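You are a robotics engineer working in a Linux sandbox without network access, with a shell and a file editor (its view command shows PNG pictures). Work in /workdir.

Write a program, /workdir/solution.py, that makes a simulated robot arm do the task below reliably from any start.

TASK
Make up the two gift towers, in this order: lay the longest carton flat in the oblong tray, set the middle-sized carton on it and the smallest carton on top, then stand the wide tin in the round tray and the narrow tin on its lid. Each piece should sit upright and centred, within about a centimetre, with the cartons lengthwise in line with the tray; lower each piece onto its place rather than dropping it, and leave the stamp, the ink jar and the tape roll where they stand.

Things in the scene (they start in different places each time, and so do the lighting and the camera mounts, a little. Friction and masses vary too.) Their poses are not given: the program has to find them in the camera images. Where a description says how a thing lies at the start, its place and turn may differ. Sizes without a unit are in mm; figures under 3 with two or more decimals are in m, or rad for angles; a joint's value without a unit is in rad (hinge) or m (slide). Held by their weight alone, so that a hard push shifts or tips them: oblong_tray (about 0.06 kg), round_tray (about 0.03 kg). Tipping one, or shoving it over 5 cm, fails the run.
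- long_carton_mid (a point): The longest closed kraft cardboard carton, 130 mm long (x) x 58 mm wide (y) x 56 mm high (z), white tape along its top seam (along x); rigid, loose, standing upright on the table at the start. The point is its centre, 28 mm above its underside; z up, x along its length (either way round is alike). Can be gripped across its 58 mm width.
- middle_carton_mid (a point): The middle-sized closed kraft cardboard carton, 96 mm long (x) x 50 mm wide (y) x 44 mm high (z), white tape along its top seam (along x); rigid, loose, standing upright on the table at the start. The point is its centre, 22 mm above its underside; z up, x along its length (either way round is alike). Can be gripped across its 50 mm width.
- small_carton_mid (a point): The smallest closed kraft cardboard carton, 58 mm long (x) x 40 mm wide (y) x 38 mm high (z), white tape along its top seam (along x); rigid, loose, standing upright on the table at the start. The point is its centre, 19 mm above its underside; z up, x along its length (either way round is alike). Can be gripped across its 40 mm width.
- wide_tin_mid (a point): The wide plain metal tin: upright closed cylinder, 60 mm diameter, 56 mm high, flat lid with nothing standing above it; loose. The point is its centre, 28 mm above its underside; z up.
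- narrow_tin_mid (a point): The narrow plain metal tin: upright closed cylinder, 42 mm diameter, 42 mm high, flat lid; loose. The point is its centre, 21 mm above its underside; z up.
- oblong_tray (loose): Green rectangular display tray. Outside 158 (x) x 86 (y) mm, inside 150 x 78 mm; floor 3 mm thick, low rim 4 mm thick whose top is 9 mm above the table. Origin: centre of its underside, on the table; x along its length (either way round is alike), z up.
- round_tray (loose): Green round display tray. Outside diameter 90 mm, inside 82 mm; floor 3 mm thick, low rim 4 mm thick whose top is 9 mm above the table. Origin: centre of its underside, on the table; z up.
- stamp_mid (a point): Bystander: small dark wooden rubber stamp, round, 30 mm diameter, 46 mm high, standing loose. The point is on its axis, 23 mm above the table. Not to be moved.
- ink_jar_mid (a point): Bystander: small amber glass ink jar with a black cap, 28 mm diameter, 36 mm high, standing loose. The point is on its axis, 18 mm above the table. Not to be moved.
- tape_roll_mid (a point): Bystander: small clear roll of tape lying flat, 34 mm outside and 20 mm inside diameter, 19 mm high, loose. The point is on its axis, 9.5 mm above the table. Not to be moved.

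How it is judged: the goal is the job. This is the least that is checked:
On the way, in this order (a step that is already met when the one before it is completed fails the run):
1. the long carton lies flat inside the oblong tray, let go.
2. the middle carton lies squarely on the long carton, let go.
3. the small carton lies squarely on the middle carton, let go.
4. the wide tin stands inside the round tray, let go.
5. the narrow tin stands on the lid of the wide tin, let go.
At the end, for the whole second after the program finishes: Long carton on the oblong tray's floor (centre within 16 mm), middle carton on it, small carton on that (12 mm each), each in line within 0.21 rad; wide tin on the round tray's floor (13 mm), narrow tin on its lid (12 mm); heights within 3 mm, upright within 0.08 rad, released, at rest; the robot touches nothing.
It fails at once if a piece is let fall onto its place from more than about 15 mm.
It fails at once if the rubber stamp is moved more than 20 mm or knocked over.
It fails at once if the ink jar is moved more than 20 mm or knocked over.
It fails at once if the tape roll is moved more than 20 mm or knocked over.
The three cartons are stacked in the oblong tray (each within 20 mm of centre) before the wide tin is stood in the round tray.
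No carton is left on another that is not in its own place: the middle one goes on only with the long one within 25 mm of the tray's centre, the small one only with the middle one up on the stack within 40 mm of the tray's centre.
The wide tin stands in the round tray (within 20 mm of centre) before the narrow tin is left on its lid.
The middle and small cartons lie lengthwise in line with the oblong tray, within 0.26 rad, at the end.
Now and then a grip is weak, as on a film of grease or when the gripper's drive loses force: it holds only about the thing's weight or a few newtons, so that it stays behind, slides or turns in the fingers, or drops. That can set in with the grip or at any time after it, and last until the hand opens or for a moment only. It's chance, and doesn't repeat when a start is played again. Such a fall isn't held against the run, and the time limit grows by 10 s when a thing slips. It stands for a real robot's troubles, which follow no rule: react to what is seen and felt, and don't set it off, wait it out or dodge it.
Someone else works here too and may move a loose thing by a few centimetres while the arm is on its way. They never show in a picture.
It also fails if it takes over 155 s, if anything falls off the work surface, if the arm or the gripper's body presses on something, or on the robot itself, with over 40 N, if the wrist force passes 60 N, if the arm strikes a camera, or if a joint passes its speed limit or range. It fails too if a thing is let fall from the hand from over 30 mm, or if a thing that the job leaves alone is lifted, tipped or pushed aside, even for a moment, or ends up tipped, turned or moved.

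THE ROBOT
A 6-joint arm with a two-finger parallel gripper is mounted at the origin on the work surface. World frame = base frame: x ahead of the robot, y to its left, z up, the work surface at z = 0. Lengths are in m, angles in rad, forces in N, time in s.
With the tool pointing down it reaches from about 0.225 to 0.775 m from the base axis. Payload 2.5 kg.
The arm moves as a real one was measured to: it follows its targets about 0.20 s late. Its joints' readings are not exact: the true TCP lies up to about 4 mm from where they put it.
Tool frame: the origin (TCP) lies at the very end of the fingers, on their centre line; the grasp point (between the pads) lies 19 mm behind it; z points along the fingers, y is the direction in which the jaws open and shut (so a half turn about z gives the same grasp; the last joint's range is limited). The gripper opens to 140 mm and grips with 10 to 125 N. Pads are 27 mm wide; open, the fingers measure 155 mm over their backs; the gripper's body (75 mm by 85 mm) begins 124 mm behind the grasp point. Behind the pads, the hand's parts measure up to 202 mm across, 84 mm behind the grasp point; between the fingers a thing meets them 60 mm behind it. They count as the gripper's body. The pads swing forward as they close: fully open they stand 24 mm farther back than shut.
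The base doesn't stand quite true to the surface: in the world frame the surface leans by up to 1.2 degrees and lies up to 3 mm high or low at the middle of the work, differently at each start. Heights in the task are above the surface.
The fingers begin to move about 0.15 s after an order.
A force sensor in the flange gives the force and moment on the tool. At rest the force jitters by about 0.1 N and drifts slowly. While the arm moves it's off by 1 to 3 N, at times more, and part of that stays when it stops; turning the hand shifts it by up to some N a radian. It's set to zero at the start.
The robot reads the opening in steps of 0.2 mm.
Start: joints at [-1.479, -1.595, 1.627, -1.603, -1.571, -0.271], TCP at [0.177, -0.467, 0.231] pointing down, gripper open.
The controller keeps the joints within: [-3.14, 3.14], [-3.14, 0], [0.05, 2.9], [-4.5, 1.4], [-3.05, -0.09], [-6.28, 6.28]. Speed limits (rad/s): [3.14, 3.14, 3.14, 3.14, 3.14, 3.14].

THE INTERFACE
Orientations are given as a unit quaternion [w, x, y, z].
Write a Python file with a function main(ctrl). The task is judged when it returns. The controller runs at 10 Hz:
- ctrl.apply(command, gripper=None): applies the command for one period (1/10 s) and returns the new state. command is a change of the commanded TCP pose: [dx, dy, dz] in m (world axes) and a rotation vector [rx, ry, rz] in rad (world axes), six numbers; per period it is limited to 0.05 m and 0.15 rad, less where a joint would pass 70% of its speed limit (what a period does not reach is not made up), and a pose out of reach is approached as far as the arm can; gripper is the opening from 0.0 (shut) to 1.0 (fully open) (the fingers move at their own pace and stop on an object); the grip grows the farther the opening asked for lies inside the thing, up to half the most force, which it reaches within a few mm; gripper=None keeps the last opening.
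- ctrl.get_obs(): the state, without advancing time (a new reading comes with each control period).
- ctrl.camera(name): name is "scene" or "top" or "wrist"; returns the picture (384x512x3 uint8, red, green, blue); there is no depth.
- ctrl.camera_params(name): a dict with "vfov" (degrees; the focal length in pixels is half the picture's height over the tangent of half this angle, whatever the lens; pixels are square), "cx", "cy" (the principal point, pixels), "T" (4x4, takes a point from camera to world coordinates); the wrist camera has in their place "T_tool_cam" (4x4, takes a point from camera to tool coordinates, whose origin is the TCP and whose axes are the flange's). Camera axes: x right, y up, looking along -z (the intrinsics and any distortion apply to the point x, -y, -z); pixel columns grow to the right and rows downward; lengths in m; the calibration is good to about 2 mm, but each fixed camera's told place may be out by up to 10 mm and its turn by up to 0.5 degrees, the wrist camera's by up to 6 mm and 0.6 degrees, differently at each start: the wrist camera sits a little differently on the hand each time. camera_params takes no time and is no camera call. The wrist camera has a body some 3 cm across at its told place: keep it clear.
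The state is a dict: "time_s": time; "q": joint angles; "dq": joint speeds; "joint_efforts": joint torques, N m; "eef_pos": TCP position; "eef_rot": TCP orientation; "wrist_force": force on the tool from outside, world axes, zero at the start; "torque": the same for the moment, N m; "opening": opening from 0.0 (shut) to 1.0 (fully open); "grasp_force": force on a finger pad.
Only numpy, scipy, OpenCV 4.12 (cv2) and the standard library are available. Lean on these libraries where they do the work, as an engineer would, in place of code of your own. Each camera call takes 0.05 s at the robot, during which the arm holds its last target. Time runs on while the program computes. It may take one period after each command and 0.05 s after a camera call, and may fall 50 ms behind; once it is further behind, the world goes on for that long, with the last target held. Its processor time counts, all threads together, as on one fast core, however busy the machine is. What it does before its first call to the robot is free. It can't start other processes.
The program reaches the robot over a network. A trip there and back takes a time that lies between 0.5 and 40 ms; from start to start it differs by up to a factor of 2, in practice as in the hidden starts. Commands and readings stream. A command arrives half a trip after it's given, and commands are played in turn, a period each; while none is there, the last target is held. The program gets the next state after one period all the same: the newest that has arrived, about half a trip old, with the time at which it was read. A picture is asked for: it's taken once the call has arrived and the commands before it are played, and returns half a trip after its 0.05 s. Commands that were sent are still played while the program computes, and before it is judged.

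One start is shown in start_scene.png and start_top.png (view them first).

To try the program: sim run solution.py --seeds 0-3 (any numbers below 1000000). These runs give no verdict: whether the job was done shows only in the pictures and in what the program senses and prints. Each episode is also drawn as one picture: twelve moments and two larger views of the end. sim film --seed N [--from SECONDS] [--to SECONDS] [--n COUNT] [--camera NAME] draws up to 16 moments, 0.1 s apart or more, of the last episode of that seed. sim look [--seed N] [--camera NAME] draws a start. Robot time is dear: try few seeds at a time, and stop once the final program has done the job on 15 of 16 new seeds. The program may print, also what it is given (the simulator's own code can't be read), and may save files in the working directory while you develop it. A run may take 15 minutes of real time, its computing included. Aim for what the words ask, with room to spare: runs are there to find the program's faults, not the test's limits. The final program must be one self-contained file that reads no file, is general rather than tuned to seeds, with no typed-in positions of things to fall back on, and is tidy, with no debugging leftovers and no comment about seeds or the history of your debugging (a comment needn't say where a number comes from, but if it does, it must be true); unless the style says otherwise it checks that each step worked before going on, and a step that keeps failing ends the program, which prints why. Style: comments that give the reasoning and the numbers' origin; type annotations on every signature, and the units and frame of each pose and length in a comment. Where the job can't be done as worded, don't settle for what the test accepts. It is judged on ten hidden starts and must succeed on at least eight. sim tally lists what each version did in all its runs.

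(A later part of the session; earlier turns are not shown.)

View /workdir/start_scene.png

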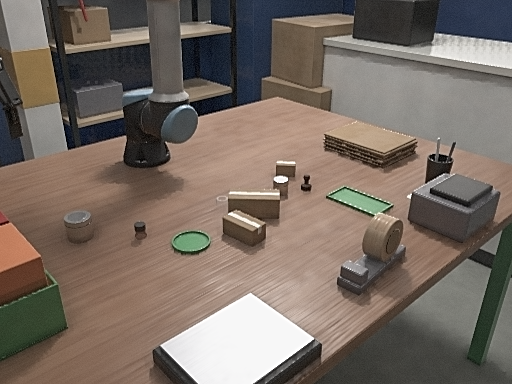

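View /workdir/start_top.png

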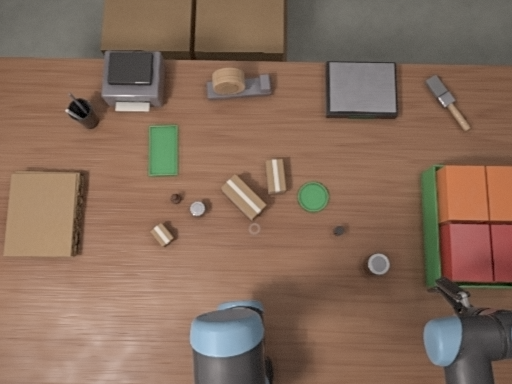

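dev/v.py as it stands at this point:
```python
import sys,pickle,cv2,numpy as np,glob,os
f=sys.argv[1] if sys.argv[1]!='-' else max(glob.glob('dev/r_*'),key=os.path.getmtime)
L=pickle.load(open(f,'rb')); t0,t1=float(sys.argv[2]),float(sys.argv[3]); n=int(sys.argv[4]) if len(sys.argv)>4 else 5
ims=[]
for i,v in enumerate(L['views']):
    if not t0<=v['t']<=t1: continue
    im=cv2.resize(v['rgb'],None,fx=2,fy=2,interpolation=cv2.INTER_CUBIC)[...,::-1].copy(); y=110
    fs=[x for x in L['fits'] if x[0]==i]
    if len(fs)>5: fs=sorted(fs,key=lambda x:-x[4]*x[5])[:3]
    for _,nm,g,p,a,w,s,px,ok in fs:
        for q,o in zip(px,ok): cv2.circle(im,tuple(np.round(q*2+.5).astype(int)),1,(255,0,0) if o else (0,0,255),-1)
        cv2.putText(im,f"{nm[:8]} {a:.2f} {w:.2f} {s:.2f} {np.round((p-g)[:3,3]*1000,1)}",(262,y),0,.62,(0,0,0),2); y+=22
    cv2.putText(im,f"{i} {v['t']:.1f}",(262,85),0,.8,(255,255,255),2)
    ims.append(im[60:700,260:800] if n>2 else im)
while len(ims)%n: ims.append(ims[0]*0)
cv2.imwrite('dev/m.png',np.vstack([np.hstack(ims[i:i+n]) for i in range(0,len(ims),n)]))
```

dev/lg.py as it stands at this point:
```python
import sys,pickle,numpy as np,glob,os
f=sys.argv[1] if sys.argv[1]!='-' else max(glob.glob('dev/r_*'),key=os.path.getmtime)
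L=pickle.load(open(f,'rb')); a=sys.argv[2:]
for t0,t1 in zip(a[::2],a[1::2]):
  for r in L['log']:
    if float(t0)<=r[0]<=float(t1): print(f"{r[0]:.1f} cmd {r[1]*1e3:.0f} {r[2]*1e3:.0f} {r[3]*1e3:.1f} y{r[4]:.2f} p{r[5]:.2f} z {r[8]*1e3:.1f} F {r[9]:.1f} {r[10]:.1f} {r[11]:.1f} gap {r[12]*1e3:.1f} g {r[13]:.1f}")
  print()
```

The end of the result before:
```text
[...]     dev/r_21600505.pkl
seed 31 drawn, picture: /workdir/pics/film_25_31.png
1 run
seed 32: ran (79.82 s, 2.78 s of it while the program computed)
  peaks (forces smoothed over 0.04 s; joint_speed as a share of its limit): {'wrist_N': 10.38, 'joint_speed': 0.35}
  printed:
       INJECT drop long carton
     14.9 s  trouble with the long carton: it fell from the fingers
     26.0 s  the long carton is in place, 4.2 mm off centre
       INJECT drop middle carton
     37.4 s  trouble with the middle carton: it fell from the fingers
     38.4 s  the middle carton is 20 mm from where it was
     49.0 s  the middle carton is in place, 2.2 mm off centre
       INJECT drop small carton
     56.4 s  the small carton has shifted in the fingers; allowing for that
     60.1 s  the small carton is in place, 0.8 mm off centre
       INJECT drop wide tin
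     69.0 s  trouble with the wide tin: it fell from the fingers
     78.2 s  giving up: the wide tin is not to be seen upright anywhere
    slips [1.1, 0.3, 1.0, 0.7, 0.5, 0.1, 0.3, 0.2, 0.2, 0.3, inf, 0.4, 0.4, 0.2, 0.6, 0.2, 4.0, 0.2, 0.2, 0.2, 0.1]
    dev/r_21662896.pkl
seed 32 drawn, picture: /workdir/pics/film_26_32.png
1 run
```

```bash
cd /workdir; python3 dev/v.py dev/r_21510753.pkl 16 36 5; cp dev/m.png dev/z.png; python3 dev/v.py dev/r_21600505.pkl 18 30 4; cp dev/m.png dev/w.png;  python3 dev/v.py dev/r_21662896.pkl 66 75 2; python3 dev/lg.py dev/r_21662896.pkl 67.5 70; sim film --seed 32 --from 68.2 --to 70 --n 12
```

View /workdir/dev/z.png

View /workdir/dev/w.png

View /workdir/dev/m.png

```text
67.6 cmd 598 29 83.2 y-0.09 p0.00 z 82.6 F 1.8 -0.4 -2.4 gap 59.5 g 12.9
67.7 cmd 603 48 83.2 y-0.08 p0.00 z 82.9 F 2.5 0.3 -2.5 gap 59.5 g 12.9
67.8 cmd 604 68 83.2 y-0.07 p0.00 z 83.0 F 2.8 -0.3 -1.3 gap 59.5 g 12.9
67.9 cmd 600 88 83.2 y-0.06 p0.00 z 83.0 F 3.2 0.5 -1.6 gap 59.5 g 12.9
68.0 cmd 593 106 83.2 y-0.05 p0.00 z 82.9 F 2.7 0.5 -1.9 gap 59.5 g 12.9
68.1 cmd 584 124 83.2 y-0.04 p0.00 z 82.9 F 2.9 0.9 -1.8 gap 59.5 g 12.9
68.3 cmd 572 140 83.2 y-0.03 p0.00 z 83.0 F 2.6 0.4 -2.3 gap 59.5 g 12.9
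68.4 cmd 559 155 83.2 y-0.02 p0.00 z 82.9 F 2.7 -0.2 -1.6 gap 59.5 g 12.9
68.5 cmd 546 170 83.2 y-0.01 p0.00 z 83.0 F 2.3 0.4 -1.6 gap 59.5 g 12.9
68.6 cmd 531 184 83.2 y-0.01 p0.00 z 83.0 F 2.6 0.9 -2.9 gap 59.5 g 12.9
68.7 cmd 531 184 83.2 y-0.01 p0.00 z 83.0 F 2.3 1.0 -0.2 gap 63.3 g 0.0
68.8 cmd 531 184 83.2 y-0.01 p0.00 z 83.2 F 1.8 1.9 -0.1 gap 65.1 g 0.0
68.9 cmd 517 196 82.1 y-0.00 p0.00 z 83.3 F 3.0 0.9 0.1 gap 61.1 g 0.0
69.0 cmd 517 196 62.1 y-0.00 p0.00 z 82.5 F 2.8 1.0 1.2 gap 58.9 g 0.0
69.1 cmd 517 196 68.5 y-0.00 p0.00 z 75.9 F 2.5 0.9 -0.3 gap 58.9 g 0.0
69.2 cmd 517 196 81.1 y-0.00 p0.00 z 70.2 F 2.6 1.0 -1.0 gap 58.9 g 0.0
69.3 cmd 517 196 93.7 y-0.00 p0.00 z 73.2 F 2.6 1.2 -0.5 gap 58.9 g 0.0
69.4 cmd 517 196 100.0 y-0.00 p0.00 z 81.8 F 2.9 0.5 -0.6 gap 58.9 g 0.0
69.5 cmd 520 193 105.3 y-0.00 p0.00 z 90.9 F 2.8 1.0 -0.5 gap 58.9 g 0.0
69.6 cmd 524 190 110.7 y-0.00 p0.00 z 98.2 F 2.0 1.0 -0.2 gap 63.1 g 0.0
69.7 cmd 527 187 116.0 y0.00 p0.00 z 104.3 F 2.0 1.1 -0.5 gap 87.6 g 0.0
69.8 cmd 527 187 116.0 y0.00 p0.00 z 109.8 F 2.0 0.2 0.2 gap 112.6 g 0.0
69.9 cmd 527 187 116.0 y0.00 p0.00 z 113.5 F 2.2 0.8 0.4 gap 137.5 g 0.0
70.0 cmd 527 187 116.0 y0.00 p0.00 z 115.1 F 2.6 1.0 -0.2 gap 139.9 g 0.0

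picture: /workdir/pics/part_0_32.png
```

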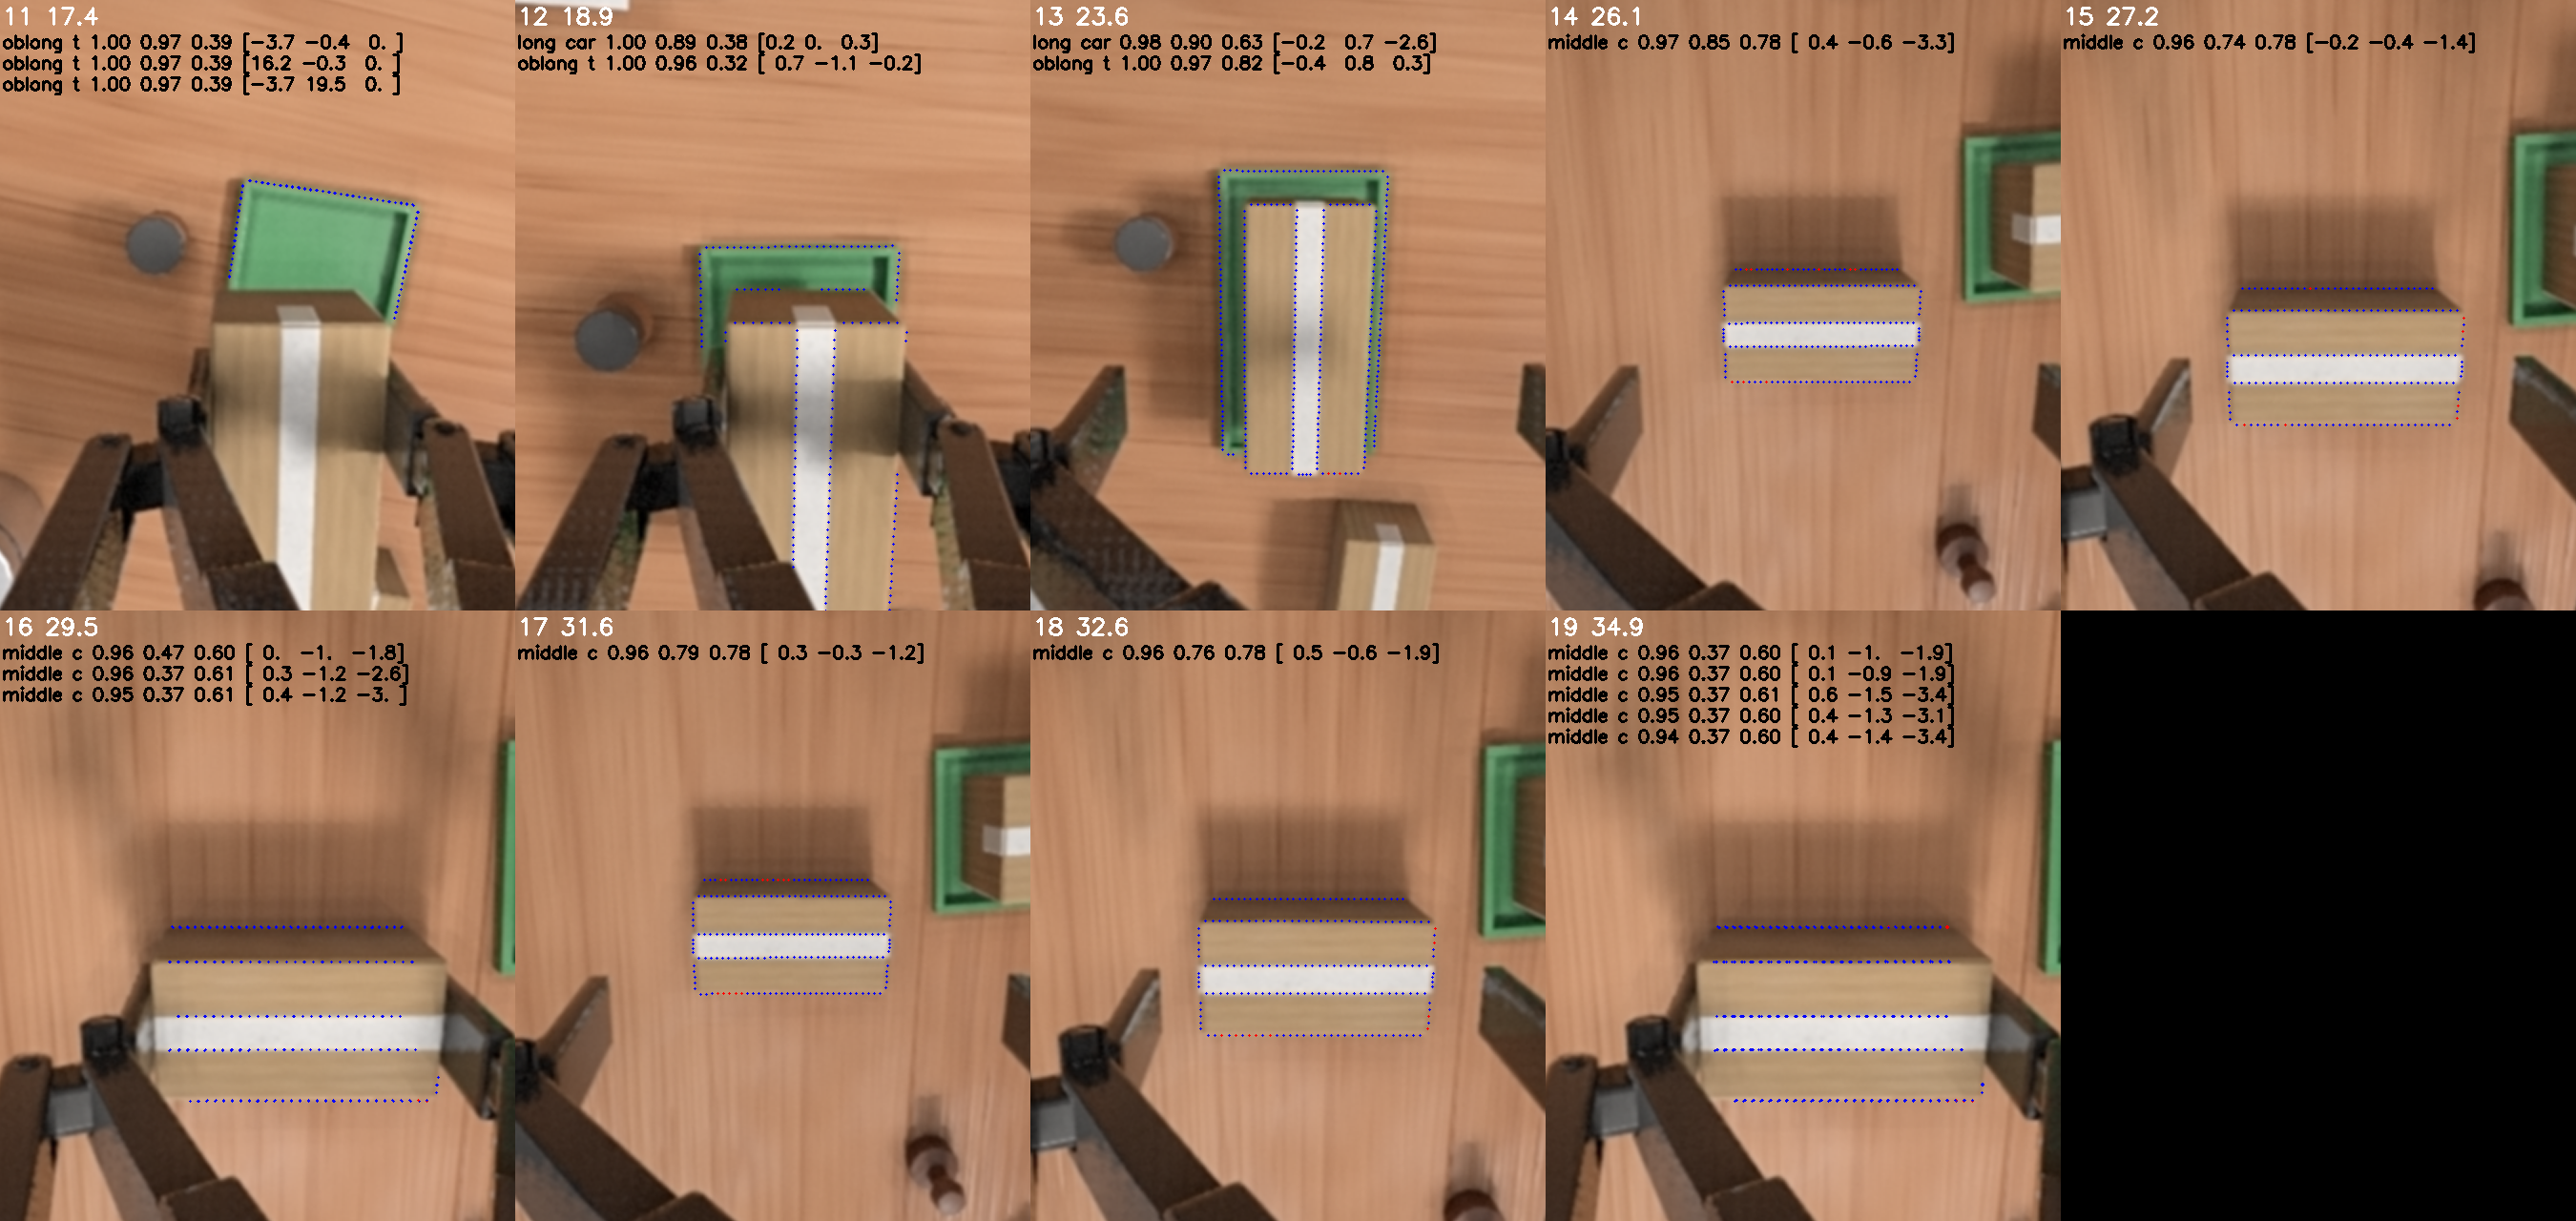

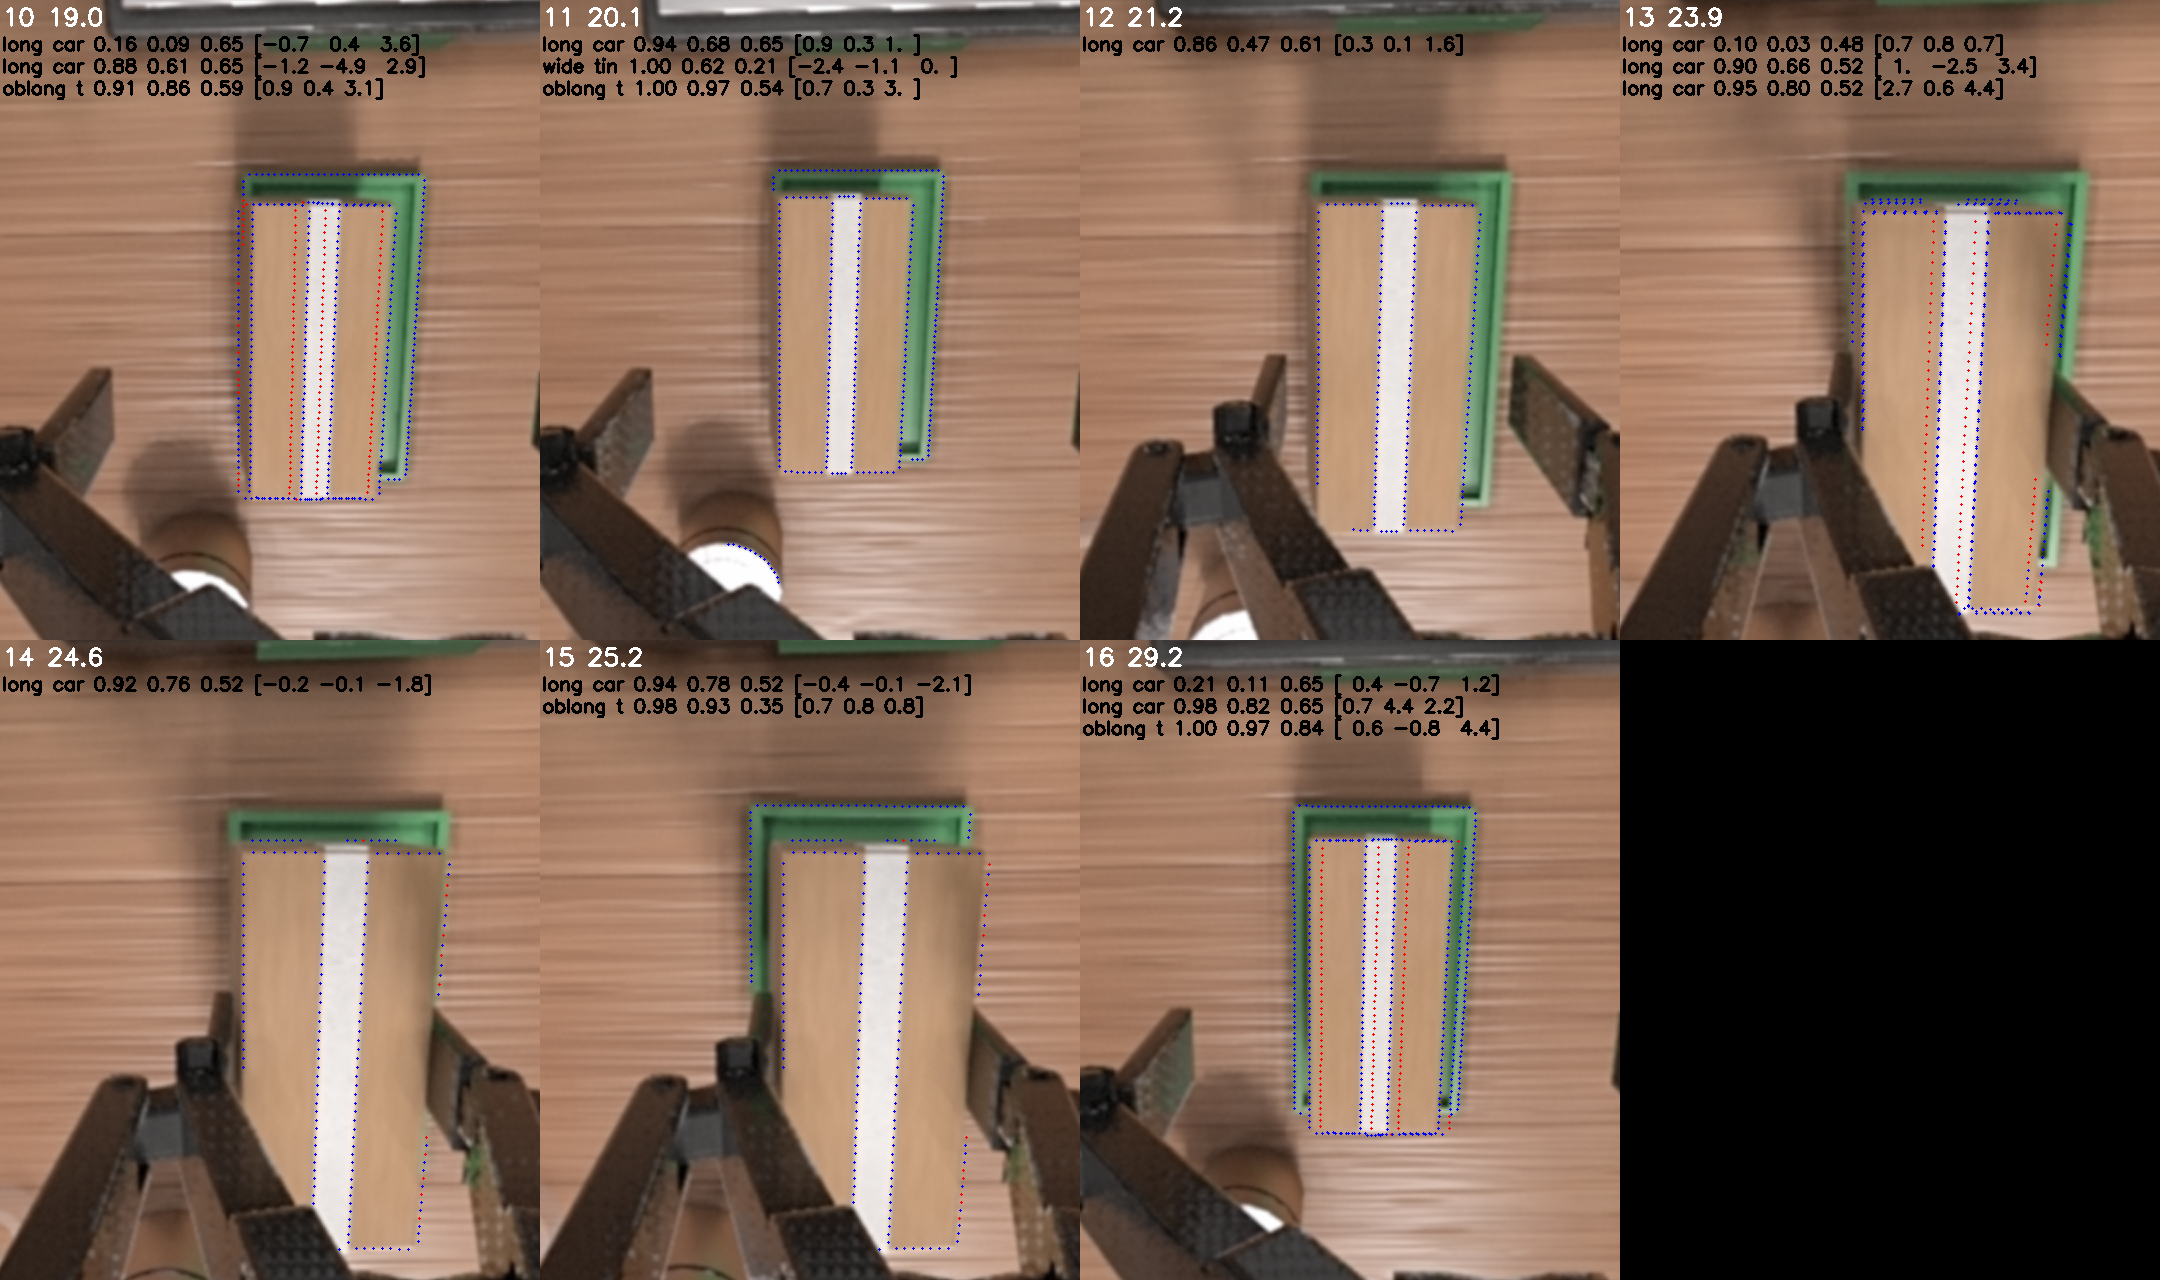

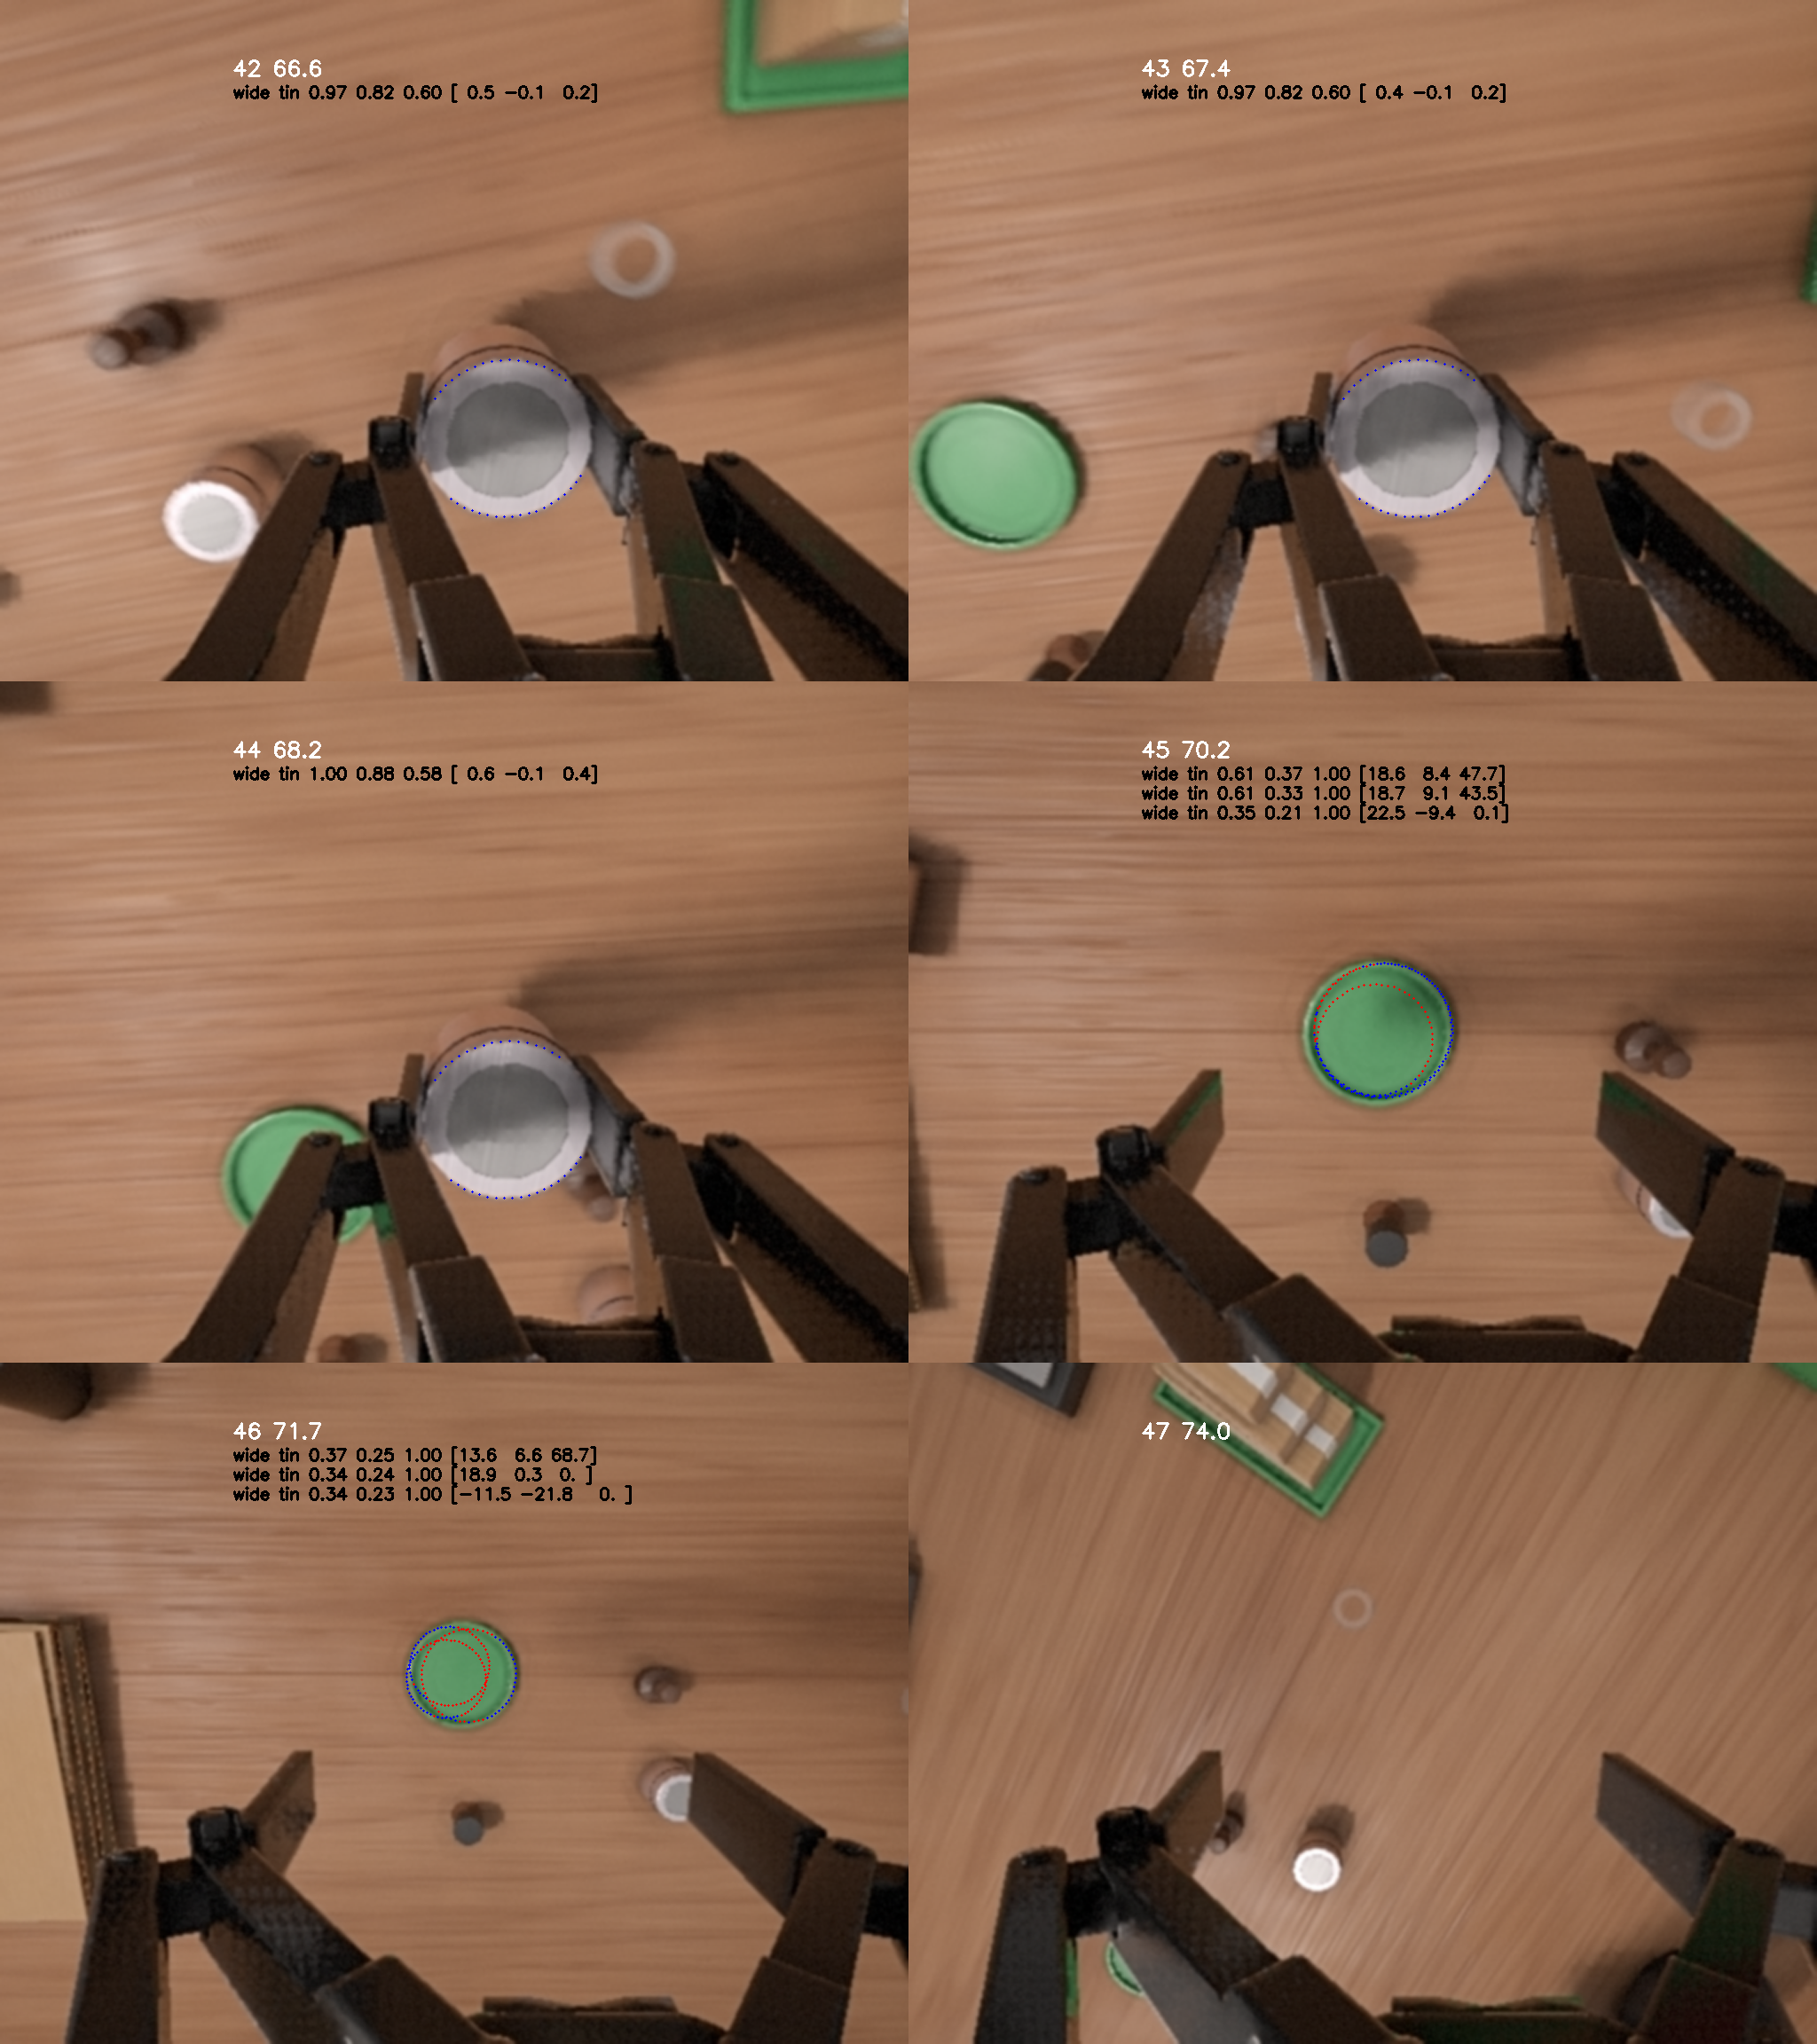

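View /workdir/pics/part_0_32.png

View /workdir/pics/film_26_32.png

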